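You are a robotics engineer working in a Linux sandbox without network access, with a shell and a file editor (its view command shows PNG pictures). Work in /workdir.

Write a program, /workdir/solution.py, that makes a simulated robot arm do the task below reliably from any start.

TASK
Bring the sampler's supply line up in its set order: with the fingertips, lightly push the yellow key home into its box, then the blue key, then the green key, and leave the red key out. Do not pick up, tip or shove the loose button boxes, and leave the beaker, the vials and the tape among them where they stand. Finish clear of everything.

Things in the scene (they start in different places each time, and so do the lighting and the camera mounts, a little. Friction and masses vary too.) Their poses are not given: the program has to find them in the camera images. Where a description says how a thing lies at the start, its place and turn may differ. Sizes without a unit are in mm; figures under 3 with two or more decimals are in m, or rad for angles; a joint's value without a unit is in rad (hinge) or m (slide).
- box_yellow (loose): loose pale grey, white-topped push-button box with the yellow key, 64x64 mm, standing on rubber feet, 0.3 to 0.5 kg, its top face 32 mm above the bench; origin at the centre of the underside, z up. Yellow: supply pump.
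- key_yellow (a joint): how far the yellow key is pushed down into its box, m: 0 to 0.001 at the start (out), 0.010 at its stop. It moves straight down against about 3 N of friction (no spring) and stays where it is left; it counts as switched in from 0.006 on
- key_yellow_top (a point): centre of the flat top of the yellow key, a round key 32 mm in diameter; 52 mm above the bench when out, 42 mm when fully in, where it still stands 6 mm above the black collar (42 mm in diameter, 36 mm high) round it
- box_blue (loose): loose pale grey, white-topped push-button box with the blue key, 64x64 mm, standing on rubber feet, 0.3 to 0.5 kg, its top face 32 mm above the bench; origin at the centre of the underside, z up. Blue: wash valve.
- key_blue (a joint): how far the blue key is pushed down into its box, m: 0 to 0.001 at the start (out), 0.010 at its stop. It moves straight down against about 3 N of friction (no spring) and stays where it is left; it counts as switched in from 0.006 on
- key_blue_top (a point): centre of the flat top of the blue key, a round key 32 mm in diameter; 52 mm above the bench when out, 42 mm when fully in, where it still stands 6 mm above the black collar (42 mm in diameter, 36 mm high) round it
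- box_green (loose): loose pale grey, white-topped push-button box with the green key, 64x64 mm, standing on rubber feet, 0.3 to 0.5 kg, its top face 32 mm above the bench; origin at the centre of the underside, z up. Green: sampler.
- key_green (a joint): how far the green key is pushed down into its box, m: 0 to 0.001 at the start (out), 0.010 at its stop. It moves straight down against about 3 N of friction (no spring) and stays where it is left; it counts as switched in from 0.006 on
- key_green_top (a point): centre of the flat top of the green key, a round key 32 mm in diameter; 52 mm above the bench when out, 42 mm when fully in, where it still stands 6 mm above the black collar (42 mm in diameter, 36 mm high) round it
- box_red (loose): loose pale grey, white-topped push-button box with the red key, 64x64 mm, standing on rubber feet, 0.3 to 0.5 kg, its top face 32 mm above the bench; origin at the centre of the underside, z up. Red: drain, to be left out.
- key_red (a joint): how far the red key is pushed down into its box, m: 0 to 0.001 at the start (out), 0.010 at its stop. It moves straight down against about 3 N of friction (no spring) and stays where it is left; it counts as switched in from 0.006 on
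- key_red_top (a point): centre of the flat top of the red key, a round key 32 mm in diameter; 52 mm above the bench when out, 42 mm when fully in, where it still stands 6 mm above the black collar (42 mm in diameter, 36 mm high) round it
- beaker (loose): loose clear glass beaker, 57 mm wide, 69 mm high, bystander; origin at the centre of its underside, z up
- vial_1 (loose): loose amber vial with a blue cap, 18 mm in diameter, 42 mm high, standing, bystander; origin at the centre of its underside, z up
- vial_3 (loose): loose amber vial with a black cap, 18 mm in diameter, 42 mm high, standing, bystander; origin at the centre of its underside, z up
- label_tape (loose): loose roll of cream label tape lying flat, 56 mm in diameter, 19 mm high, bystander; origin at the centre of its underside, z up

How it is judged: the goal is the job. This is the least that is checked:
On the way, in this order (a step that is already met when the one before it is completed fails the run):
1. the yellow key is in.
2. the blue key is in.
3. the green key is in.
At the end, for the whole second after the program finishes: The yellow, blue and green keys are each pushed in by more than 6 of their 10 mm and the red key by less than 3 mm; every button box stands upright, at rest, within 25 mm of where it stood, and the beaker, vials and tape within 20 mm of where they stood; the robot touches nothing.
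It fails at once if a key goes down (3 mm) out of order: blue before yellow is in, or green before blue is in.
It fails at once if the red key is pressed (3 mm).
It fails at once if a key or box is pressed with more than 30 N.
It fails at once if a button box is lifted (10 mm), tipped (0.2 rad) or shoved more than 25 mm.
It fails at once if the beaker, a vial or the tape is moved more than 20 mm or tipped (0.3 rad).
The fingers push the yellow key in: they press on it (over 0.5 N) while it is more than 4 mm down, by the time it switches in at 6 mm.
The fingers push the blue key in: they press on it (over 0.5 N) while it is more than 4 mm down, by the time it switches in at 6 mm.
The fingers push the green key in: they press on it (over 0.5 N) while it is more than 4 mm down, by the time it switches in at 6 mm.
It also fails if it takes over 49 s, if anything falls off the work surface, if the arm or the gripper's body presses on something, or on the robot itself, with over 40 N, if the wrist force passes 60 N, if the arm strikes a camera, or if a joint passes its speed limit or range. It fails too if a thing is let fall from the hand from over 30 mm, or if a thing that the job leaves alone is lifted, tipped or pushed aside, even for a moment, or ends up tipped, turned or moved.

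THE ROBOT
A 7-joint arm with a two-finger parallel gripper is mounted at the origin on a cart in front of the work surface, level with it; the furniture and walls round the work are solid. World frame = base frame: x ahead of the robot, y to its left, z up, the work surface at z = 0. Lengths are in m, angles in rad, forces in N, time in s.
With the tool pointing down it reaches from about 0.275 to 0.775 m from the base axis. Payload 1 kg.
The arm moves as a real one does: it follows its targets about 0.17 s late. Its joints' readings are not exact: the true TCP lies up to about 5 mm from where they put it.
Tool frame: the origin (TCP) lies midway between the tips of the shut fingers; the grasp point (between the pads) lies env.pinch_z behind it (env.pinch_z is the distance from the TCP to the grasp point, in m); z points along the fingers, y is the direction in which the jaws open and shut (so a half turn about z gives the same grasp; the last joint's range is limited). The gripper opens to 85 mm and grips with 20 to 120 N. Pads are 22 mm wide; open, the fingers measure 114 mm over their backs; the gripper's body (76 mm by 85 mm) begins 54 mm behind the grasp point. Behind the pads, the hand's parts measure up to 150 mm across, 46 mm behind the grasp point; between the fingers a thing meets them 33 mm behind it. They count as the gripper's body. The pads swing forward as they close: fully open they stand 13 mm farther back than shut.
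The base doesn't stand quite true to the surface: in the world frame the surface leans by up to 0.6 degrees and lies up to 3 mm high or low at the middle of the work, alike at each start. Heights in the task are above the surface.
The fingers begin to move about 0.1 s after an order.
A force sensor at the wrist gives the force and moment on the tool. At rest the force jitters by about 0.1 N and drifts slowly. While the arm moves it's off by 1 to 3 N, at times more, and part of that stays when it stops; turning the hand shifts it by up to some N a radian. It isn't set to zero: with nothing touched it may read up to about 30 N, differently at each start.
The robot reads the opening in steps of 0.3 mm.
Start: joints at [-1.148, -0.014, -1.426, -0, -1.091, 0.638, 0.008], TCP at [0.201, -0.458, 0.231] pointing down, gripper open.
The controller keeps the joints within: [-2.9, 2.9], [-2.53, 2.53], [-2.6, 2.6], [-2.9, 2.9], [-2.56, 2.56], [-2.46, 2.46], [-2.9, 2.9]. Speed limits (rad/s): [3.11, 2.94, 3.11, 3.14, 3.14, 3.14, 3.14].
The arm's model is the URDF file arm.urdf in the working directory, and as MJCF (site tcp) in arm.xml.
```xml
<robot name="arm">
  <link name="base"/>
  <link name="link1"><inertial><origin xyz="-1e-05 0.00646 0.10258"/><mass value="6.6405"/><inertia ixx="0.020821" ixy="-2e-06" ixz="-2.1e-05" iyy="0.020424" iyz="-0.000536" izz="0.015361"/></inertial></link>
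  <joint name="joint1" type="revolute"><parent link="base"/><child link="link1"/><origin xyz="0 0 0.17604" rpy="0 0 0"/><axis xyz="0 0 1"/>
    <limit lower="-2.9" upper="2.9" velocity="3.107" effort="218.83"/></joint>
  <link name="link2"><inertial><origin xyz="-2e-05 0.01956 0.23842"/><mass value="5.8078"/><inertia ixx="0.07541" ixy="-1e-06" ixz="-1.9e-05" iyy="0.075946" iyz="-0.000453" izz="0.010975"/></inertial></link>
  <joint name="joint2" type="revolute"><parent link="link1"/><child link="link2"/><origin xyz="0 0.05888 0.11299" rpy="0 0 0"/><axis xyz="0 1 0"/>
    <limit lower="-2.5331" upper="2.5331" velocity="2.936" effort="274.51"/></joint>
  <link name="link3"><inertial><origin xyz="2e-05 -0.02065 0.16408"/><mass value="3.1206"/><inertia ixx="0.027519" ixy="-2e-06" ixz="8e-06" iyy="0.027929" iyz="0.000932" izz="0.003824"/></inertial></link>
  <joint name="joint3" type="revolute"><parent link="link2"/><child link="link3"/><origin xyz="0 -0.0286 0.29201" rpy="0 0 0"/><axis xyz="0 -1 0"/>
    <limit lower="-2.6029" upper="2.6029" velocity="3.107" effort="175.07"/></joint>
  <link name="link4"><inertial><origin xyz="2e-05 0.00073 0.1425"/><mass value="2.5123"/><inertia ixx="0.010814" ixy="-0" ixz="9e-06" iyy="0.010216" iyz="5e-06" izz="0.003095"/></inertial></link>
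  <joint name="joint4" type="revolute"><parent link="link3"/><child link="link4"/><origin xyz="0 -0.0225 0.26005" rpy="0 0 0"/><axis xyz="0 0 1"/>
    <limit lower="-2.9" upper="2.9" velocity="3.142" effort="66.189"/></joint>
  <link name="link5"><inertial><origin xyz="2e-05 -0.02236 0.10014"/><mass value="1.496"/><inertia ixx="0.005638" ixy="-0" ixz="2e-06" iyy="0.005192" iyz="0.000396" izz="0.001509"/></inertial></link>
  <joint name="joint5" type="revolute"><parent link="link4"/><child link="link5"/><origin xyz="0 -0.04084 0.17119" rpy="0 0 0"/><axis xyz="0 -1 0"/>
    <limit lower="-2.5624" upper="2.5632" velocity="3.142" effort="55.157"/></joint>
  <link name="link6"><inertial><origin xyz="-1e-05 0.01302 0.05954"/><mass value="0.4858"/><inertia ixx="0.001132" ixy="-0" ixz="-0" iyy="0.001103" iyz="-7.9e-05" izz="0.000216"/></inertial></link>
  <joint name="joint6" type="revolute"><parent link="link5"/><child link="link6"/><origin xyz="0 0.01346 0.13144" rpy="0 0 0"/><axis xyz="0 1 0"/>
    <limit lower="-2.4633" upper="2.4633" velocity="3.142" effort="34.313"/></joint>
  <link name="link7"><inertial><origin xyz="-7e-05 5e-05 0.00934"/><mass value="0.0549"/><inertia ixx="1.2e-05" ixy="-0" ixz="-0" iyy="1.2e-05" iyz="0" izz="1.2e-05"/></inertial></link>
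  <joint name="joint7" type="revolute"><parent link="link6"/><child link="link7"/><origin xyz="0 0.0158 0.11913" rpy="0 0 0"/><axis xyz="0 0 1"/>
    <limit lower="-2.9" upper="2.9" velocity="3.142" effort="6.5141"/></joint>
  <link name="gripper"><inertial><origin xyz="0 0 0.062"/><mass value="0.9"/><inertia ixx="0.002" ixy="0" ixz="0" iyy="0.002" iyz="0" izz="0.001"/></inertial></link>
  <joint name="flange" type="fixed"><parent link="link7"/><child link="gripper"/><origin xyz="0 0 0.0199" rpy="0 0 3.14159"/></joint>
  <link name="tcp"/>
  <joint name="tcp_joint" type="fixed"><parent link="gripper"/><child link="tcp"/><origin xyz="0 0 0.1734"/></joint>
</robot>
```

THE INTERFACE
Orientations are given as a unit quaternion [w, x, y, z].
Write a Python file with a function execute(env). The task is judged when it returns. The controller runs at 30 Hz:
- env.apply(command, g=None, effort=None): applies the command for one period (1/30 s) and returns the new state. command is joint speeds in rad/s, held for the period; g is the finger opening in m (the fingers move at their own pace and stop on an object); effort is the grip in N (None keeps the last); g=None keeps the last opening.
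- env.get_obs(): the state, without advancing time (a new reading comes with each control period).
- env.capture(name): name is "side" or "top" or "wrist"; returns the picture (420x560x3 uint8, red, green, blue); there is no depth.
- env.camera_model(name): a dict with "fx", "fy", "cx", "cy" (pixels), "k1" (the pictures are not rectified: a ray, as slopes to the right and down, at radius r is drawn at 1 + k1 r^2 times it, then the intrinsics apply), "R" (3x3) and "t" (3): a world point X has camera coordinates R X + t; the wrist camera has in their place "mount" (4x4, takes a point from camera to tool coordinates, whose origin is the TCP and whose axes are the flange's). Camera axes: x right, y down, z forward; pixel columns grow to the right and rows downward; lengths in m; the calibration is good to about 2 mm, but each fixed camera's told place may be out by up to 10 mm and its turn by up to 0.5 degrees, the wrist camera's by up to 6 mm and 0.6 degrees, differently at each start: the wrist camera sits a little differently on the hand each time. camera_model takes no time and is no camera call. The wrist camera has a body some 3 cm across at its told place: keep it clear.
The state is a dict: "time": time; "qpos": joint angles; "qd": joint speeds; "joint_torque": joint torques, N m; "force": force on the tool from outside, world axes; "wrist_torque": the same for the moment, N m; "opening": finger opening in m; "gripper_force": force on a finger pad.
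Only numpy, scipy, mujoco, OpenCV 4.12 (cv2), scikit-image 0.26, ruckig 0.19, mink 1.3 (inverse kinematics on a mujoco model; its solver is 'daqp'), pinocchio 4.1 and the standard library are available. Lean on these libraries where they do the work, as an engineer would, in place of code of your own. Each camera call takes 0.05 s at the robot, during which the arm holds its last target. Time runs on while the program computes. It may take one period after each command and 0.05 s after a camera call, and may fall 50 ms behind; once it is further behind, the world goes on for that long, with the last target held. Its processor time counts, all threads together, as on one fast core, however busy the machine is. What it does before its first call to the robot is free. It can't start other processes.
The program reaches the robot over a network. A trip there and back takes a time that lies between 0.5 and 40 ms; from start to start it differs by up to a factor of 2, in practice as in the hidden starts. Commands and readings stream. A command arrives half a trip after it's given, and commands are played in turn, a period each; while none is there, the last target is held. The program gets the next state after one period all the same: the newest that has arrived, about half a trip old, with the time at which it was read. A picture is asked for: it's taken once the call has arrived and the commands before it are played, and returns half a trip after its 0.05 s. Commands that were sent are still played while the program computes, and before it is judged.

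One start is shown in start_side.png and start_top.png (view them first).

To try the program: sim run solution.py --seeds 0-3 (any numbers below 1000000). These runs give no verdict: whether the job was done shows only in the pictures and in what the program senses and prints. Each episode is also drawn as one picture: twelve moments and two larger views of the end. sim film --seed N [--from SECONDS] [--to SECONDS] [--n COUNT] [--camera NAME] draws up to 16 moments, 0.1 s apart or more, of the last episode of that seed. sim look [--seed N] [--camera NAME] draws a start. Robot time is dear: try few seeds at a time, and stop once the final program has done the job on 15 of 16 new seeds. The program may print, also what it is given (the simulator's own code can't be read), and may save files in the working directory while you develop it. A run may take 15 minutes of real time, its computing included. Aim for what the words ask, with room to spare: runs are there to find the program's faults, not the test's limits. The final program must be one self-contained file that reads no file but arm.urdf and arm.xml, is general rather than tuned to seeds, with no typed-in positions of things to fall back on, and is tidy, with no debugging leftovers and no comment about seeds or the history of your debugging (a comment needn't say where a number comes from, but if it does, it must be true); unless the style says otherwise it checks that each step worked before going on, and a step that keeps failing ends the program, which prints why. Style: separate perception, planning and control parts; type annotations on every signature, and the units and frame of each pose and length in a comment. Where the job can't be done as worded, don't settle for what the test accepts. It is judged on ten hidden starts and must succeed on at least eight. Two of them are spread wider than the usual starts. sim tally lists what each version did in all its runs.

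View /workdir/start_side.png

View /workdir/start_top.png

```bash
cd /workdir; ls -la; cat arm.xml; sim --help; nproc
```

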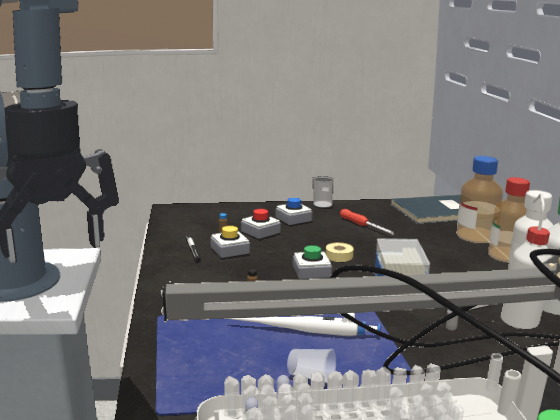

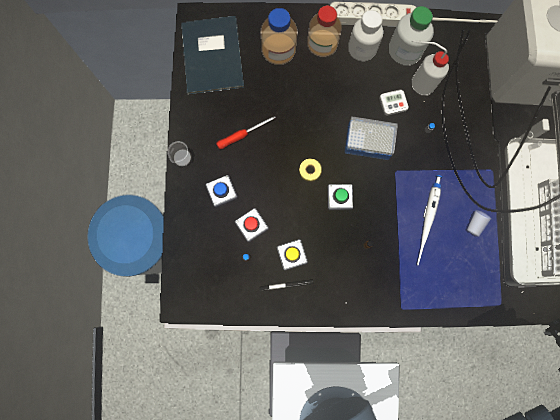

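```text
total 664
drwxr-xr-x  3 agent agent   4096 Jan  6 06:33 .
drwxr-xr-x 23 root  root    4096 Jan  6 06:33 ..
-rw-r--r--  1 agent agent   3490 Jan  1  1970 arm.urdf
-rw-r--r--  1 agent agent   2422 Jan  1  1970 arm.xml
drwxr-xr-x  2 agent agent   4096 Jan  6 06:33 pics
-rw-r--r--  1 agent agent 274115 Jan  1  1970 start_side.png
-rw-r--r--  1 agent agent 382965 Jan  1  1970 start_top.png
<mujoco model="arm">
  <compiler angle="radian" eulerseq="XYZ"/>
  <worldbody>
    <body name="link1" pos="0 0 0.17604" euler="0 0 0">
      <joint name="joint1" axis="0 0 1" range="-2.9 2.9" armature="6.94"/>
      <inertial pos="-1e-05 0.00646 0.10258" mass="6.6405" fullinertia="0.020821 0.020424 0.015361 -2e-06 -2.1e-05 -0.000536"/>
      <body name="link2" pos="0 0.05888 0.11299" euler="0 0 0">
        <joint name="joint2" axis="0 1 0" range="-2.5331 2.5331" armature="11.4"/>
        <inertial pos="-2e-05 0.01956 0.23842" mass="5.8078" fullinertia="0.07541 0.075946 0.010975 -1e-06 -1.9e-05 -0.000453"/>
        <body name="link3" pos="0 -0.0286 0.29201" euler="0 0 0">
          <joint name="joint3" axis="0 -1 0" range="-2.6029 2.6029" armature="6.5"/>
          <inertial pos="2e-05 -0.02065 0.16408" mass="3.1206" fullinertia="0.027519 0.027929 0.003824 -2e-06 8e-06 0.000932"/>
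          <body name="link4" pos="0 -0.0225 0.26005" euler="0 0 0">
            <joint name="joint4" axis="0 0 1" range="-2.9 2.9" armature="0.845"/>
            <inertial pos="2e-05 0.00073 0.1425" mass="2.5123" fullinertia="0.010814 0.010216 0.003095 -0 9e-06 5e-06"/>
            <body name="link5" pos="0 -0.04084 0.17119" euler="0 0 0">
              <joint name="joint5" axis="0 -1 0" range="-2.5624 2.5632" armature="0.418"/>
              <inertial pos="2e-05 -0.02236 0.10014" mass="1.496" fullinertia="0.005638 0.005192 0.001509 -0 2e-06 0.000396"/>
              <body name="link6" pos="0 0.01346 0.13144" euler="0 0 0">
                <joint name="joint6" axis="0 1 0" range="-2.4633 2.4633" armature="0.24"/>
                <inertial pos="-1e-05 0.01302 0.05954" mass="0.4858" fullinertia="0.001132 0.001103 0.000216 -0 -0 -7.9e-05"/>
                <body name="link7" pos="0 0.0158 0.11913" euler="0 0 0">
                  <joint name="joint7" axis="0 0 1" range="-2.9 2.9" armature="0.0121"/>
                  <inertial pos="-7e-05 5e-05 0.00934" mass="0.0549" fullinertia="1.2e-05 1.2e-05 1.2e-05 -0 -0 0"/>
                  <body name="gripper" pos="0 0 0.0199" euler="0 0 3.14159">
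                    <inertial pos="0 0 0.062" mass="0.9" diaginertia="0.002 0.002 0.001"/>
                    <site name="tcp" pos="0 0 0.1734"/>
                  </body>
                </body>
              </body>
            </body>
          </body>
        </body>
      </body>
    </body>
  </worldbody>
</mujoco>usage: sim [-h] {run,look,film,tally} ...

positional arguments:
  {run,look,film,tally}

options:
  -h, --help            show this help message and exit
4
```

```bash
cd /workdir; sim run --help; sim look --help; sim film --help; for s in 1 2 3 4 5 6; do sim look --seed $s --camera top; done; sim look --seed 1 --camera wrist; ls pics
```

```text
usage: sim run [-h] [--seeds SEEDS] [--film] program

positional arguments:
  program

options:
  -h, --help     show this help message and exit
  --seeds SEEDS
  --film
usage: sim look [-h] [--seed SEED] [--camera CAMERA]

options:
  -h, --help       show this help message and exit
  --seed SEED
  --camera CAMERA
usage: sim film [-h] [--seed SEED] [--from START] [--to STOP] [--n N]
                [--camera CAMERA]

options:
  -h, --help       show this help message and exit
  --seed SEED
  --from START
  --to STOP
  --n N
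  --camera CAMERA
picture: /workdir/pics/look_1.png
picture: /workdir/pics/look_2.png
picture: /workdir/pics/look_3.png
picture: /workdir/pics/look_4.png
picture: /workdir/pics/look_5.png
picture: /workdir/pics/look_6.png
picture: /workdir/pics/look_7.png
look_1.png
look_2.png
look_3.png
look_4.png
look_5.png
look_6.png
look_7.png
```

```bash
cd /workdir; python3 -c "
import cv2,numpy as np
I=[cv2.imread(f'pics/look_{i}.png') for i in range(1,8)]
print([i.shape for i in I])
cv2.imwrite('m.png',np.vstack([np.hstack(I[:3]),np.hstack(I[3:6])]))"
```

View /workdir/m.png

View /workdir/pics/look_7.png

```text
[(420, 560, 3), (420, 560, 3), (420, 560, 3), (420, 560, 3), (420, 560, 3), (420, 560, 3), (420, 560, 3)]
```

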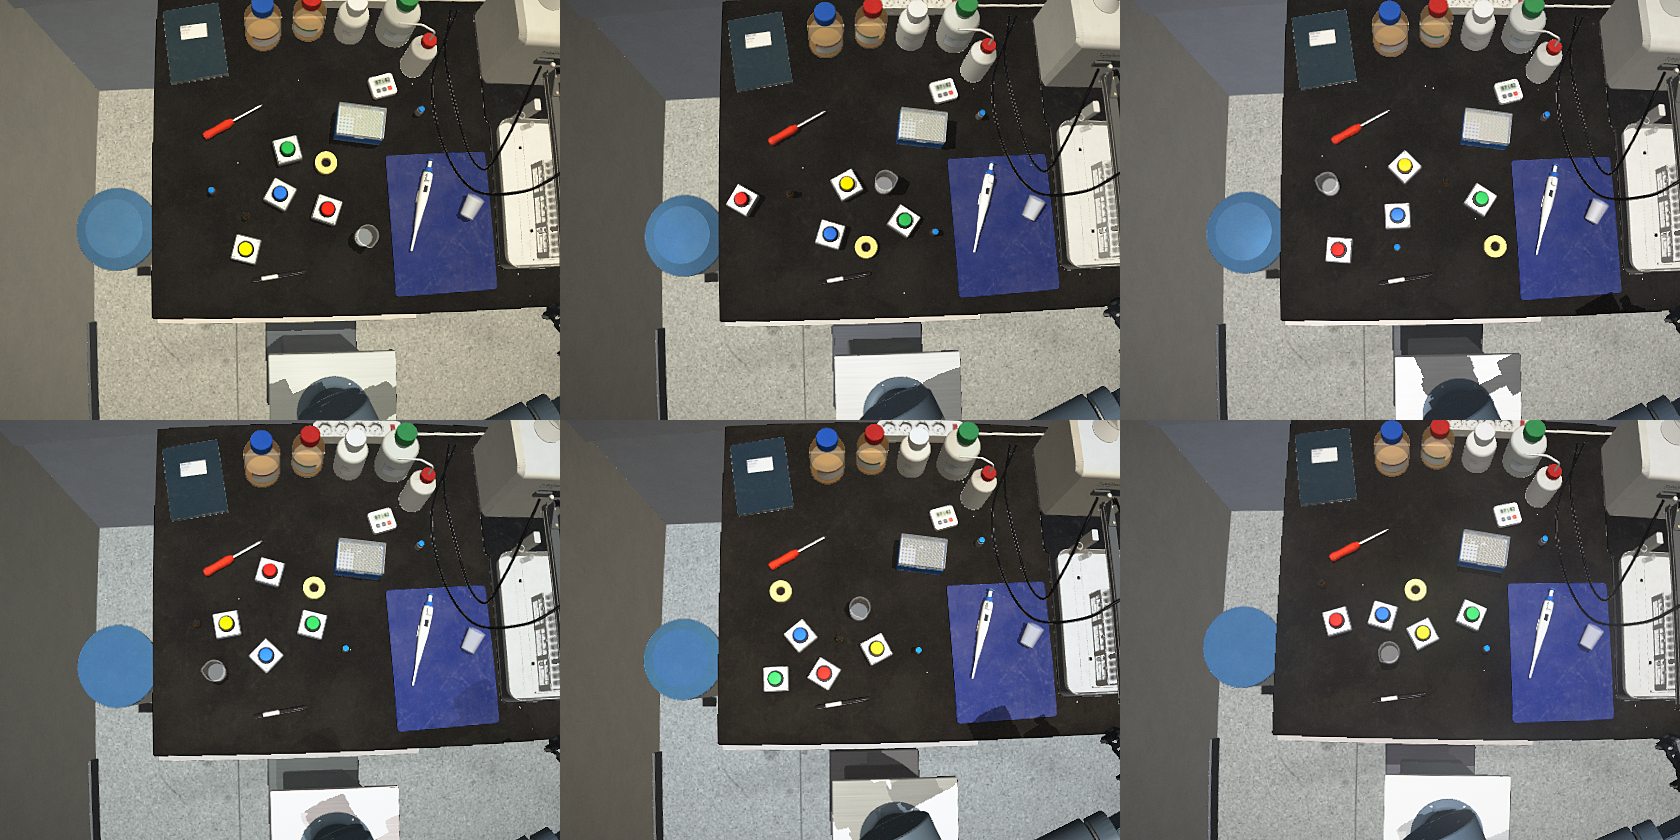

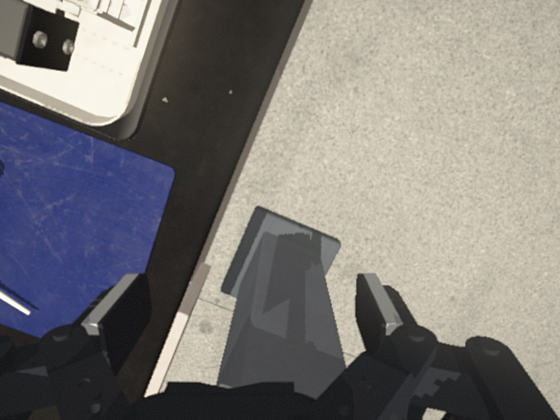

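```bash
cd /workdir; mkdir -p dev; cat > dev/probe.py <<'E'
import numpy as np, cv2, pickle, time
def execute(env):
    np.set_printoptions(precision=4,suppress=True)
    cams={n:env.camera_model(n) for n in('top','side','wrist')}
    print(cams, env.pinch_z); print(env.get_obs())
    im={n:env.capture(n) for n in cams}
    for i in range(40):
        s=env.apply(np.zeros(7),g=0.0,effort=40)
        if i%4==0: print(s['time'],s['opening'],s['force'],s['gripper_force'])
    im['shut']=env.capture('wrist')
    pickle.dump((cams,im,s),open('/workdir/dev/probe.pkl','wb'))
    cv2.imwrite('/workdir/dev/shut.png',im['shut'][...,::-1])
E
sim run dev/probe.py --seeds 1; python3 -c "
import mujoco,numpy as np
m=mujoco.MjModel.from_xml_path('arm.xml');d=mujoco.MjData(m)
d.qpos[:]=[-1.148, -0.014, -1.426, -0, -1.091, 0.638, 0.008];mujoco.mj_forward(m,d);print(d.site_xpos,d.site_xmat.reshape(3,3),d.xpos)"
```

```text
seed 1: ran (2.89 s)
  peaks (forces smoothed over 0.04 s; joint_speed as a share of its limit): {'wrist_N': 0.08, 'joint_speed': 0.0}
  printed:
    {'top': {'fx': 546.2030826748376, 'fy': 546.2030826748376, 'cx': 277.7601217721019, 'cy': 211.72053280205068, 'k1': -0.202482770173518, 'R': array([[-0.019 , -0.9998,  0.0095],
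           [-0.9939,  0.0179, -0.1088],
           [ 0.1086, -0.0115, -0.994 ]]), 't': array([0.1506, 0.4916, 1.3166])}, 'side': {'fx': 646.794014187405, 'fy': 646.794014187405, 'cx': 277.99262229935164, 'cy': 208.4424860242692, 'k1': -0.23866400968996837, 'R': array([[ 0.99  , -0.1404, -0.0133],
           [-0.062 , -0.3489, -0.9351],
           [ 0.1267,  0.9266, -0.3541]]), 't': array([-0.4889,  0.1162,  1.1492])}, 'wrist': {'fx': 350.8580571365398, 'fy': 350.8580571365398, 'cx': 283.75897547691847, 'cy': 207.0984958677996, 'k1': -0.05199138073148898, 'mount': array([[-0.0002, -0.9582, -0.286 ,  0.0749],
           [ 1.    , -0.0004,  0.0008,  0.0101],
           [-0.0009, -0.286 ,  0.9582, -0.1433],
           [ 0.    ,  0.    ,  0.    ,  1.    ]])}} 0.0187
    {'time': 0.0, 'qpos': array([-1.1484, -0.0137, -1.4268,  0.    , -1.0915,  0.6384,  0.0076]), 'qd': array([-0.0008, -0.    ,  0.0009,  0.0005,  0.0005,  0.0005,  0.0002]), 'joint_torque': array([  0.1765, -28.5803,  36.5742,  -1.0576,   1.959 ,   0.0013,
             0.0051]), 'force': array([  2.4548, -15.4741,  -7.0419]), 'wrist_torque': array([ 0.0418, -0.0023,  0.0093]), 'gripper_force': 0.0, 'opening': 0.085536}
    0.2167 0.085536 [  2.4648 -15.431   -6.9218] 0.0
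    0.35 0.079704 [  2.4186 -15.3648  -6.9312] 0.0
    0.4833 0.061560000000000004 [  2.4701 -15.4     -7.1129] 0.0
    0.6167 0.041472 [  2.4795 -15.5791  -7.0237] 0.0
    0.75 0.020088 [  2.5233 -15.3646  -7.1656] 0.0
    0.8833 0.000648 [  2.4959 -15.4661  -7.1459] 0.0
    1.0167 0.0 [  2.5548 -15.4817  -7.0041] 0.0
    1.15 0.0 [  2.5332 -15.4727  -7.0357] 0.0
    1.2833 0.0 [  2.484  -15.4955  -7.0257] 0.0
    1.4167 0.0 [  2.5402 -15.4827  -7.0886] 0.0
seed 1 drawn, picture: /workdir/pics/film_1_1.png
1 run
[[ 0.20179669 -0.45776736  0.2312355 ]] [[ 4.03005894e-01 -9.15197351e-01  2.43172955e-04]
 [-9.15197191e-01 -4.03005967e-01 -5.40467530e-04]
 [ 5.92634603e-04 -4.73960526e-06 -9.99999824e-01]] [[ 0.          0.          0.        ]
 [ 0.          0.          0.17604   ]
 [ 0.05369533  0.02415918  0.28903   ]
 [ 0.02593634  0.01615229  0.58101138]
 [ 0.11077676 -0.22724731  0.62213304]
 [ 0.14289051 -0.39815615  0.64920328]
 [ 0.18731198 -0.46408144  0.54366544]
 [ 0.20174969 -0.45766289  0.42453546]
 [ 0.20175452 -0.45767365  0.40463547]]
```

View /workdir/dev/shut.png

View /workdir/pics/film_1_1.png

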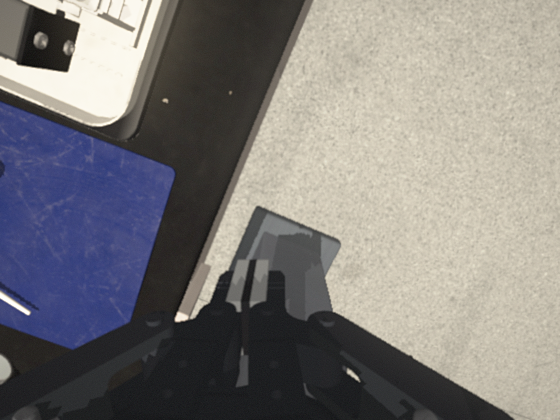

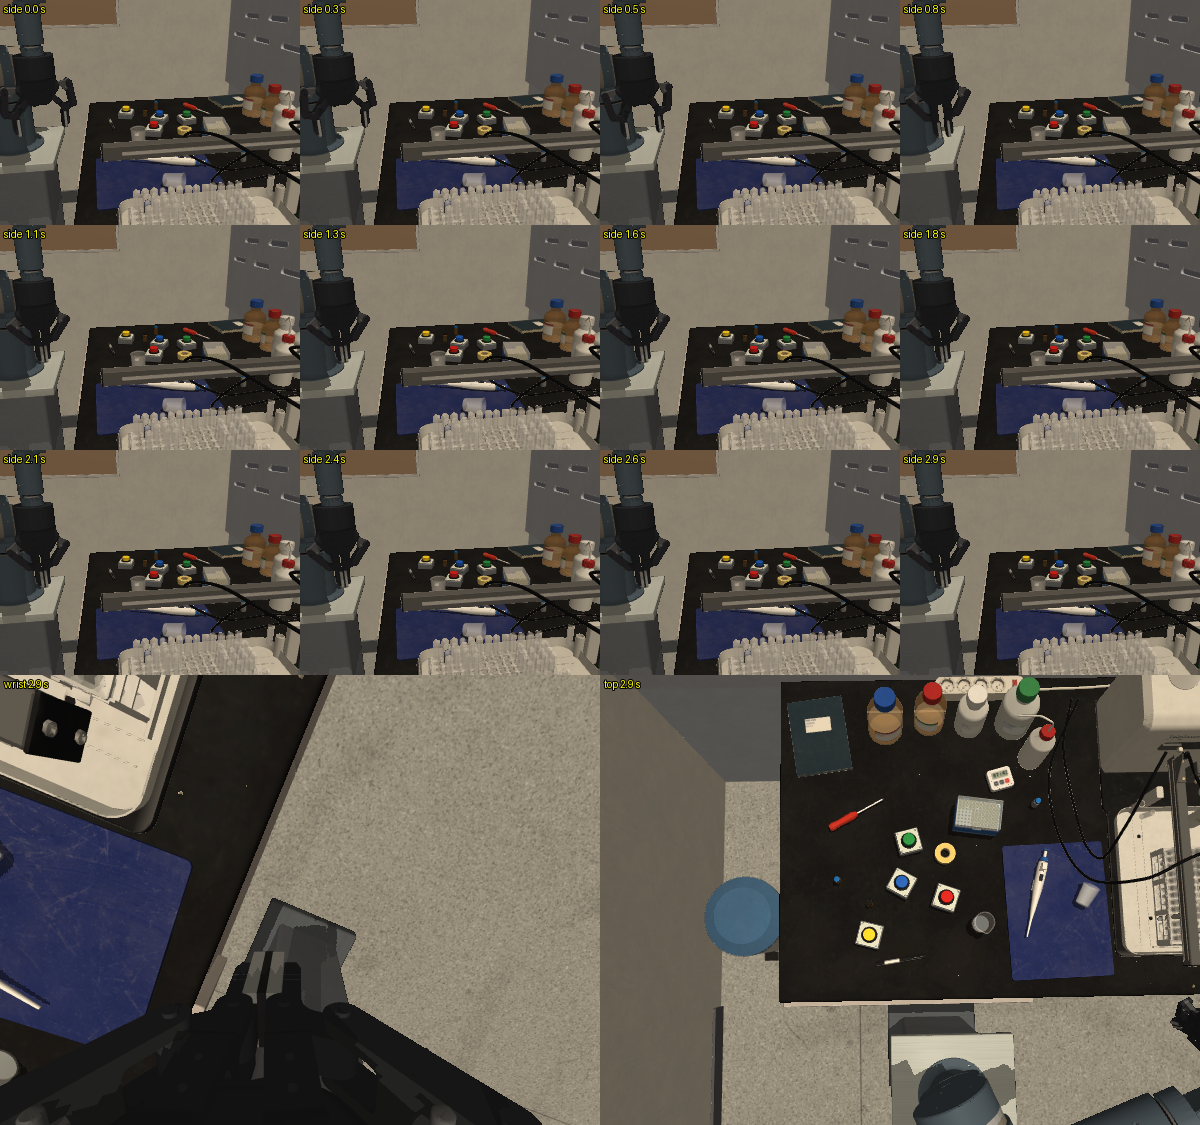

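```bash
cd /workdir; cat > dev/top.py <<'E'
import cv2,numpy as np,pickle
for i in range(1,7):
    im=cv2.imread(f'pics/look_{i}.png');h=cv2.cvtColor(im,cv2.COLOR_BGR2HSV)
    m=((h[...,1]>90)&(h[...,2]>90)).astype('u1')
    n,l,st,c=cv2.connectedComponentsWithStats(m)
    print(i,[(tuple(c[k].round().astype(int).tolist()),int(st[k,4]),np.median(h[l==k],0).astype(int).tolist()) for k in range(1,n) if 60<st[k,4]<500 and 100<c[k,1]<300 and 150<c[k,0]<400])
cams,im,s=pickle.load(open('dev/probe.pkl','rb'))
def ray(c,p):
    K=np.array([[c['fx'],0,c['cx']],[0,c['fy'],c['cy']],[0,0,1]])
    u=cv2.undistortPoints(np.array([[p]],float),K,np.array([c['k1'],0,0,0]))[0,0]
    return -c['R'].T@c['t'],c['R'].T@np.r_[u,1]
for p in[(245,248),(280,193),(288,148),(327,208),(428,40),(262,8),(480,195),(440,100),(555,250)]:
    o,d=ray(cams['top'],p);print(p,o+d*(0.052-o[2])/d[2])
print(o)
for p in [(165,285),(350,268),(540,252)]:
  o,d=ray(cams['side'],p)
  for y in(-.3,-.45,-.55):print(p,o+d*(y-o[1])/d[1])
print(o)
E
python3 dev/top.py
```

```text
1 [((218, 128), 270, [4, 216, 238]), ((287, 147), 131, [66, 185, 204]), ((326, 162), 347, [28, 115, 255]), ((280, 192), 147, [107, 195, 238]), ((327, 208), 149, [2, 222, 252]), ((245, 248), 155, [30, 255, 255])]
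2 [((223, 134), 257, [4, 214, 224]), ((286, 183), 144, [28, 255, 253]), ((180, 198), 132, [2, 203, 247]), ((344, 219), 130, [67, 181, 195]), ((270, 233), 138, [108, 190, 234]), ((306, 247), 350, [28, 113, 254])]
3 [((226, 133), 270, [3, 208, 228]), ((376, 146), 67, [108, 168, 97]), ((284, 165), 143, [29, 206, 255]), ((361, 198), 134, [68, 174, 229]), ((277, 214), 144, [107, 166, 245]), ((374, 246), 145, [29, 95, 255]), ((217, 249), 145, [1, 193, 252])]
4 [((218, 145), 286, [4, 210, 247]), ((269, 149), 135, [2, 206, 251]), ((226, 203), 147, [30, 249, 252]), ((312, 203), 138, [68, 180, 235]), ((266, 234), 151, [104, 182, 253])]
5 [((223, 139), 271, [4, 212, 252]), ((239, 214), 138, [105, 181, 253]), ((316, 228), 145, [30, 186, 252]), ((264, 253), 149, [2, 188, 252]), ((214, 258), 137, [68, 157, 249])]
6 [((224, 131), 269, [3, 205, 245]), ((366, 148), 88, [109, 125, 95]), ((262, 193), 139, [107, 169, 251]), ((352, 193), 134, [69, 161, 240]), ((216, 199), 148, [1, 184, 250]), ((303, 212), 147, [30, 172, 249])]
(245, 248) [0.4055051 0.2219205 0.052    ]
(280, 193) [0.53697859 0.13549627 0.052     ]
(288, 148) [0.64801833 0.11371888 0.052     ]
(327, 208) [0.4984117  0.02254508 0.052     ]
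(428, 40) [ 0.9346461  -0.25835493  0.052     ]
(262, 8) [1.02369961 0.17253494 0.052     ]
(480, 195) [ 0.52447258 -0.36496221  0.052     ]
(440, 100) [ 0.77011478 -0.27661832  0.052     ]
(555, 250) [ 0.38028709 -0.56521556  0.052     ]
[0.34856209 0.15695767 1.36074229]
(165, 285) [ 0.29720647 -0.3         0.10490738]
(165, 285) [ 0.30637536 -0.45        0.18136813]
(165, 285) [ 0.31248795 -0.55        0.23234196]
(350, 268) [ 0.55478545 -0.3         0.1100484 ]
(350, 268) [ 0.51522665 -0.45        0.18553659]
(350, 268) [ 0.48885412 -0.55        0.23586205]
(540, 252) [ 0.85559715 -0.3         0.10851009]
(540, 252) [ 0.75913209 -0.45        0.18428929]
(540, 252) [ 0.69482205 -0.55        0.23480876]
[ 0.34567406 -1.09291365  0.50908586]
```

```bash
cd /workdir; cat > dev/base.py <<'E'
from __future__ import annotations
import numpy as np, cv2, mujoco, mink, ruckig, pickle
from scipy.spatial.transform import Rotation
DT=1/30
class Kin:
    def __init__(s,q0):
        s.m=mujoco.MjModel.from_xml_path('arm.xml'); s.d=mujoco.MjData(s.m)
        s.c=mink.Configuration(s.m); s.t=mink.FrameTask('tcp','site',1.0,0.5)
        s.p=mink.PostureTask(s.m,cost=1e-2); s.p.set_target(q0); s.l=[mink.ConfigurationLimit(s.m)]
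    def fk(s,q):
        s.d.qpos[:]=q; mujoco.mj_kinematics(s.m,s.d); T=np.eye(4);T[:3,:3]=s.d.site_xmat[0].reshape(3,3);T[:3,3]=s.d.site_xpos[0];return T
    def ik(s,T,q):
        s.c.update(q); s.t.set_target(mink.SE3.from_matrix(T))
        for _ in range(2):
            v=mink.solve_ik(s.c,[s.t,s.p],DT,'daqp',damping=1e-6,limits=s.l); s.c.integrate_inplace(v,DT)
        return s.c.q
def pose(p):
    r,b,z,w=p;T=np.eye(4);y=b+w
    T[:3,:3]=[[np.cos(y),np.sin(y),0],[np.sin(y),-np.cos(y),0],[0,0,-1]];T[:3,3]=[r*np.cos(b),r*np.sin(b),z];return T
def execute(env):
    np.set_printoptions(precision=4,suppress=True)
    q0=np.array([-1.148, -0.014, -1.426, -0, -1.091, 0.638, 0.008]);k=Kin(q0)
    cams={n:env.camera_model(n) for n in('top','wrist')}
    S={'q':env.get_obs()['qpos'].copy()};T=k.fk(S['q']);b=np.arctan2(T[1,3],T[0,3])
    S['p']=np.array([np.hypot(*T[:2,3]),b,T[2,3],np.arctan2(T[1,0],T[0,0])-b]);log=[];pics=[]
    def step(p):
        q=k.ik(pose(p),S['q']);o=env.apply((q-S['q'])/DT,g=0.0,effort=40);S['q']=q;S['p']=np.array(p)
        log.append(np.r_[o['time'],pose(p)[:3,3],k.fk(o['qpos'])[:3,3],o['force'],q,o['qpos']]);return o
    def move(p):
        i=ruckig.InputParameter(4);i.current_position=S['p'];i.target_position=p
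        i.max_velocity=[.3,.8,.25,1.8];i.max_acceleration=[.8,1.6,.8,5];i.max_jerk=[5,10,5,30];i.synchronization=ruckig.Synchronization.Phase
        t=ruckig.Trajectory(4);ruckig.Ruckig(4).calculate(i,t)
        for x in np.arange(DT,t.duration+DT,DT):step(t.at_time(min(x,t.duration))[0])
    def hold(n):
        for _ in range(n):step(S['p'])
    def look():
        hold(15);im=env.capture('wrist');pics.append((im,k.fk(env.get_obs()['qpos'])))
    top=env.capture('top');c=cams['top'];h=cv2.cvtColor(top,cv2.COLOR_RGB2HSV)
    for n,(lo,hi) in enumerate([(22,36),(98,115),(55,80)]):
        m=cv2.inRange(h,(lo,140,150),(hi,255,255));_,l,st,ce=cv2.connectedComponentsWithStats(m)
        p=[ce[j] for j in range(1,len(ce)) if 110<st[j,4]<175 and 100<ce[j,1]<300 and 150<ce[j,0]<400 and abs(st[j,2]-st[j,3])<3][0]
        K=np.array([[c['fx'],0,c['cx']],[0,c['fy'],c['cy']],[0,0,1]])
        u=cv2.undistortPoints(np.array([[p]],float),K,np.array([c['k1'],0,0,0]))[0,0]
        o,d=-c['R'].T@c['t'],c['R'].T@np.r_[u,1];X=o+d*(.052-o[2])/d[2];r,b=np.hypot(*X[:2]),np.arctan2(X[1],X[0]);print(X)
        if n==0:
            move([S['p'][0],S['p'][1],.30,0]);move([r,b,.30,1.57]);move([r,b,.145,1.57]);look()
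        move([r,b,.145,0]);look()
        if n==0:
            move([r,b,.07,0]);hold(12);look();f0=env.get_obs()['force'][2]
            while S['p'][2]>.03:
                o=step(S['p']-[0,0,.005*DT,0])
                if o['force'][2]-f0>7:break
            hold(8);move([r,b,.145,0]);look()
    pickle.dump((cams,top,pics,np.array(log)),open('/workdir/dev/base.pkl','wb'))
E
sim run dev/base.py --seeds 1; python3 -c "
import pickle,numpy as np,cv2
np.set_printoptions(precision=4,suppress=True,linewidth=200)
c,t,p,l=pickle.load(open('dev/base.pkl','rb'))
I=[x[0][...,::-1] for x in p];cv2.imwrite('m.png',np.vstack([np.hstack(I[:3]),np.hstack(I[3:6])]))
print(l[::20,:10]);print(l[::60,10:17]);
for r in l[l[:,3]<.0705][::3]:print(r[:10])
"
```

View /workdir/m.png

```text
seed 1: ran (21.16 s)
  peaks (forces smoothed over 0.04 s; joint_speed as a share of its limit): {'wrist_N': 11.13, 'joint_speed': 0.54}
  printed:
    [0.405  0.2218 0.052 ]
    [0.5389 0.1363 0.052 ]
    [0.6498 0.1155 0.052 ]
seed 1 drawn, picture: /workdir/pics/film_2_1.png
1 run
[[  0.0917   0.2014  -0.4573   0.2307   0.2014  -0.4573   0.2307   2.5035 -15.5606  -7.0527]
 [  0.7583   0.2014  -0.4573   0.2997   0.2022  -0.4591   0.2881   2.4673 -14.9019  -7.5963]
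 [  1.425    0.2819  -0.4072   0.3      0.2377  -0.4379   0.3009   3.4226 -15.0733  -7.6011]
 [  2.0917   0.4385  -0.2028   0.3      0.4079  -0.2664   0.3005   3.6007 -15.0503  -7.4652]
 [  2.7583   0.4685   0.047    0.3      0.4745  -0.0215   0.3006   1.9656 -15.1833  -5.1995]
 [  3.425    0.4067   0.2188   0.3      0.4202   0.1965   0.3008   2.9404 -13.6756  -6.9064]
 [  4.0917   0.405    0.2218   0.2341   0.405    0.2211   0.2742   2.2652 -14.7081  -6.8362]
 [  4.7583   0.405    0.2218   0.145    0.4045   0.2212   0.1504   2.2907 -14.9382  -7.1879]
 [  5.4917   0.405    0.2218   0.145    0.4055   0.222    0.1458   2.2622 -14.6164  -6.7359]
 [  6.1583   0.405    0.2218   0.145    0.4054   0.222    0.1457   2.7396 -14.3479  -7.3158]
 [  6.825    0.405    0.2218   0.145    0.4054   0.222    0.1457   2.5894 -14.5718  -6.925 ]
 [  7.5583   0.405    0.2218   0.1192   0.4063   0.2224   0.141    2.3762 -14.9932  -6.3374]
 [  8.225    0.405    0.2218   0.07     0.406    0.2216   0.0717   2.5466 -14.577   -6.8116]
 [  8.8917   0.405    0.2218   0.07     0.4057   0.2218   0.0707   2.3813 -14.854   -6.7224]
 [  9.625    0.405    0.2218   0.0668   0.4057   0.2218   0.0683   2.5493 -14.7099  -6.5357]
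 [ 10.2917   0.405    0.2218   0.0635   0.4057   0.2218   0.065    2.9028 -14.9805  -6.8378]
 [ 10.9583   0.405    0.2218   0.0602   0.4057   0.2218   0.0617   2.9387 -14.5877  -6.7119]
 [ 11.625    0.405    0.2218   0.0568   0.4057   0.2218   0.0584   2.7826 -14.9753  -7.0345]
 [ 12.2917   0.405    0.2218   0.0535   0.4057   0.2218   0.0551   2.7442 -14.926   -6.6491]
 [ 12.9583   0.405    0.2218   0.0502   0.4057   0.2218   0.0517   2.6526 -14.645   -6.5684]
 [ 13.625    0.405    0.2218   0.0468   0.4057   0.2218   0.0484   2.2979 -15.094   -3.6763]
 [ 14.2917   0.405    0.2218   0.0435   0.4057   0.2218   0.0451   2.1307 -15.0772  -3.704 ]
 [ 14.9583   0.405    0.2218   0.0402   0.4057   0.2218   0.0418   1.627  -15.7378  -1.8185]
 [ 15.625    0.405    0.2218   0.0599   0.4057   0.2218   0.0411   0.5291 -16.2591   3.5535]
 [ 16.2917   0.405    0.2218   0.145    0.4068   0.2224   0.1423   2.7597 -14.4227  -6.5653]
 [ 17.025    0.4122   0.2187   0.145    0.4057   0.2216   0.1459   2.2178 -14.7247  -7.142 ]
 [ 17.6917   0.538    0.1372   0.145    0.5191   0.1533   0.1476   3.4743 -14.3744  -7.0007]
 [ 18.4167   0.5389   0.1363   0.145    0.5391   0.1365   0.1458   2.3532 -15.0268  -6.8743]
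 [ 19.0833   0.6429   0.1173   0.145    0.6111   0.1247   0.1464   3.2313 -15.3561  -7.2435]
 [ 19.75     0.6498   0.1155   0.145    0.6497   0.1156   0.1464   2.3447 -15.1743  -7.0952]]
[[-1.1484 -0.0151 -1.4281 -0.     -1.0916  0.6371  0.0076]
 [-0.4255 -0.0576 -1.3244  0.0001 -1.1371  0.7377 -0.6767]
 [ 0.5091 -0.1275 -1.5207  0.0001 -1.1463  0.6022 -1.5613]
 [ 0.5082 -0.0992 -1.6815  0.0005 -1.089   0.4705 -0.4167]
 [ 0.5079 -0.0362 -1.784   0.0006 -1.0203  0.3737  0.0068]
 [ 0.5079 -0.0289 -1.7913  0.0006 -1.0136  0.3658  0.0068]
 [ 0.5079 -0.0171 -1.8021  0.0006 -1.0029  0.3539  0.0068]
 [ 0.5079 -0.0047 -1.8123  0.0006 -0.9921  0.3422  0.0067]
 [ 0.5079 -0.0992 -1.6814  0.0006 -1.089   0.4705  0.0069]
 [ 0.2538  0.1819 -1.409   0.0004 -0.9725  0.5781  0.0061]]
[  7.9583   0.405    0.2218   0.0702   0.4044   0.2208   0.0821   3.1671 -14.4657  -7.1413]
[  8.0583   0.405    0.2218   0.07     0.4044   0.2207   0.074    1.9949 -14.0445  -7.3164]
[  8.1583   0.405    0.2218   0.07     0.4053   0.2212   0.0718   2.9547 -14.5693  -7.0324]
[  8.2583   0.405    0.2218   0.07     0.4062   0.2218   0.0717   2.4649 -14.6868  -6.8776]
[  8.3583   0.405    0.2218   0.07     0.4063   0.2219   0.0715   2.4665 -14.9279  -6.8757]
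[  8.4583   0.405    0.2218   0.07     0.406    0.222    0.0713   2.3647 -14.7624  -6.8884]
[  8.5583   0.405    0.2218   0.07     0.406    0.2219   0.0711   2.3557 -14.8602  -6.8785]
[  8.6583   0.405    0.2218   0.07     0.4059   0.2219   0.071    2.3128 -14.7673  -6.845 ]
[  8.7583   0.405    0.2218   0.07     0.4059   0.2219   0.071    2.4305 -14.718   -6.7256]
[  8.8583   0.405    0.2218   0.07     0.4057   0.2218   0.0707   2.2642 -14.8075  -6.7687]
[  9.025    0.405    0.2218   0.0698   0.4057   0.2218   0.0706   2.3697 -14.6788  -6.7398]
[  9.125    0.405    0.2218   0.0693   0.4057   0.2218   0.0706   2.1863 -14.5957  -6.7567]
[  9.225    0.405    0.2218   0.0688   0.4057   0.2218   0.0704   2.6006 -14.5597  -6.656 ]
[  9.325    0.405    0.2218   0.0683   0.4056   0.2218   0.0698   2.2504 -14.4497  -6.7034]
[  9.425    0.405    0.2218   0.0678   0.4056   0.2217   0.0692   2.2925 -14.5205  -6.9655]
[  9.525    0.405    0.2218   0.0673   0.4056   0.2218   0.0688   2.4019 -14.7214  -6.8577]
[  9.625    0.405    0.2218   0.0668   0.4057   0.2218   0.0683   2.5493 -14.7099  -6.5357]
[  9.725    0.405    0.2218   0.0663   0.4057   0.2218   0.0679   2.7236 -14.7339  -6.6856]
[  9.825    0.405    0.2218   0.0658   0.4057   0.2218   0.0674   2.4186 -14.6447  -6.5713]
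[  9.925    0.405    0.2218   0.0653   0.4057   0.2218   0.0669   2.2231 -14.668   -6.7739]
[ 10.025    0.405    0.2218   0.0648   0.4057   0.2218   0.0664   2.3525 -14.8082  -6.9241]
[ 10.125    0.405    0.2218   0.0643   0.4057   0.2218   0.0659   2.5138 -14.7656  -6.6175]
[ 10.225    0.405    0.2218   0.0638   0.4057   0.2218   0.0654   2.6959 -14.9198  -6.828 ]
[ 10.325    0.405    0.2218   0.0633   0.4057   0.2218   0.0649   2.716  -14.9763  -6.7221]
[ 10.425    0.405    0.2218   0.0628   0.4057   0.2218   0.0644   2.6681 -14.8133  -6.6669]
[ 10.525    0.405    0.2218   0.0623   0.4057   0.2218   0.0639   2.6099 -14.7774  -6.7567]
[ 10.625    0.405    0.2218   0.0618   0.4057   0.2218   0.0634   2.9601 -14.8045  -7.0448]
[ 10.725    0.405    0.2218   0.0613   0.4057   0.2218   0.0629   2.7504 -14.8746  -6.9994]
[ 10.825    0.405    0.2218   0.0608   0.4057   0.2218   0.0624   2.7046 -14.6209  -6.8249]
[ 10.925    0.405    0.2218   0.0603   0.4057   0.2218   0.0619   2.939  -14.8072  -6.8573]
[ 11.025    0.405    0.2218   0.0598   0.4057   0.2218   0.0614   2.9097 -14.669   -6.8652]
[ 11.125    0.405    0.2218   0.0593   0.4057   0.2218   0.0609   2.9684 -14.6275  -7.0611]
[ 11.225    0.405    0.2218   0.0588   0.4057   0.2218   0.0604   2.74   -14.8476  -6.9432]
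[ 11.325    0.405    0.2218   0.0583   0.4057   0.2218   0.0599   2.8677 -14.8262  -6.9842]
[ 11.425    0.405    0.2218   0.0578   0.4057   0.2218   0.0594   2.9597 -14.8288  -7.0438]
[ 11.525    0.405    0.2218   0.0573   0.4057   0.2218   0.0589   2.8661 -15.0116  -7.0099]
[ 11.625    0.405    0.2218   0.0568   0.4057   0.2218   0.0584   2.7826 -14.9753  -7.0345]
[ 11.725    0.405    0.2218   0.0563   0.4057   0.2218   0.0579   2.7164 -15.0913  -6.9399]
[ 11.825    0.405    0.2218   0.0558   0.4057   0.2218   0.0574   2.6993 -14.9824  -7.0861]
[ 11.925    0.405    0.2218   0.0553   0.4057   0.2218   0.0569   2.7709 -15.0603  -6.9358]
[ 12.025    0.405    0.2218   0.0548   0.4057   0.2218   0.0564   2.9244 -15.1917  -7.0323]
[ 12.125    0.405    0.2218   0.0543   0.4057   0.2218   0.0559   2.9226 -15.1251  -7.0246]
[ 12.225    0.405    0.2218   0.0538   0.4057   0.2218   0.0554   2.6649 -14.9217  -6.6758]
[ 12.325    0.405    0.2218   0.0533   0.4057   0.2218   0.0549   2.8179 -15.0148  -6.8201]
[ 12.425    0.405    0.2218   0.0528   0.4057   0.2218   0.0544   2.5605 -15.0222  -6.5972]
[ 12.525    0.405    0.2218   0.0523   0.4057   0.2218   0.0539   2.5068 -14.9102  -6.4208]
[ 12.625    0.405    0.2218   0.0518   0.4057   0.2218   0.0534   2.5631 -14.6818  -6.4802]
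[ 12.725    0.405    0.2218   0.0513   0.4057   0.2218   0.0529   2.384  -14.7974  -6.4722]
[ 12.825    0.405    0.2218   0.0508   0.4057   0.2218   0.0524   2.373  -14.592   -6.5308]
[ 12.925    0.405    0.2218   0.0503   0.4057   0.2218   0.0519   2.675  -14.7653  -6.5637]
[ 13.025    0.405    0.2218   0.0498   0.4057   0.2218   0.0514   2.4259 -14.7768  -6.5237]
[ 13.125    0.405    0.2218   0.0493   0.4057   0.2218   0.051    2.245  -14.7072  -3.6386]
[ 13.225    0.405    0.2218   0.0488   0.4057   0.2218   0.0507   1.738  -15.1341  -3.634 ]
[ 13.325    0.405    0.2218   0.0483   0.4057   0.2218   0.0501   2.051  -14.8643  -3.737 ]
[ 13.425    0.405    0.2218   0.0478   0.4057   0.2218   0.0495   2.1496 -15.1504  -3.7294]
[ 13.525    0.405    0.2218   0.0473   0.4057   0.2218   0.0489   2.1791 -14.9917  -3.723 ]
[ 13.625    0.405    0.2218   0.0468   0.4057   0.2218   0.0484   2.2979 -15.094   -3.6763]
[ 13.725    0.405    0.2218   0.0463   0.4057   0.2218   0.0479   2.1066 -15.0295  -3.8893]
[ 13.825    0.405    0.2218   0.0458   0.4057   0.2218   0.0474   2.3502 -15.0527  -4.1664]
[ 13.925    0.405    0.2218   0.0453   0.4057   0.2218   0.0469   2.086  -14.9782  -4.1554]
[ 14.025    0.405    0.2218   0.0448   0.4057   0.2218   0.0464   2.2233 -15.3187  -4.0544]
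[ 14.125    0.405    0.2218   0.0443   0.4057   0.2218   0.0458   2.2151 -15.1303  -3.8669]
[ 14.225    0.405    0.2218   0.0438   0.4057   0.2218   0.0454   2.2085 -15.214   -3.7179]
[ 14.325    0.405    0.2218   0.0433   0.4057   0.2218   0.0449   2.0311 -15.2659  -3.8076]
[ 14.425    0.405    0.2218   0.0428   0.4057   0.2218   0.0444   2.1085 -15.4662  -4.0165]
[ 14.525    0.405    0.2218   0.0423   0.4057   0.2218   0.0439   1.7885 -15.3679  -4.0363]
[ 14.625    0.405    0.2218   0.0418   0.4057   0.2218   0.0434   2.0981 -15.3782  -3.9929]
[ 14.725    0.405    0.2218   0.0413   0.4057   0.2218   0.0429   2.0509 -15.5583  -3.8329]
[ 14.825    0.405    0.2218   0.0408   0.4057   0.2218   0.0423   2.1396 -15.7964  -3.7547]
[ 14.925    0.405    0.2218   0.0403   0.4056   0.2218   0.0419   1.7847 -15.7166  -2.7064]
[ 15.025    0.405    0.2218   0.0398   0.4057   0.2218   0.0416   1.3018 -16.145   -0.2381]
[ 15.125    0.405    0.2218   0.0397   0.4057   0.2218   0.0413   0.6203 -16.3005   2.0537]
[ 15.225    0.405    0.2218   0.0397   0.4057   0.2218   0.0412   0.3371 -16.3195   3.3887]
[ 15.325    0.405    0.2218   0.0397   0.4057   0.2218   0.0411   0.2304 -16.4035   3.7191]
[ 15.425    0.405    0.2218   0.0405   0.4057   0.2218   0.0411   0.2388 -16.4592   3.8207]
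[ 15.525    0.405    0.2218   0.0463   0.4057   0.2218   0.0411   0.1297 -16.3954   3.7435]
[ 15.625    0.405    0.2218   0.0599   0.4057   0.2218   0.0411   0.5291 -16.2591   3.5535]
```

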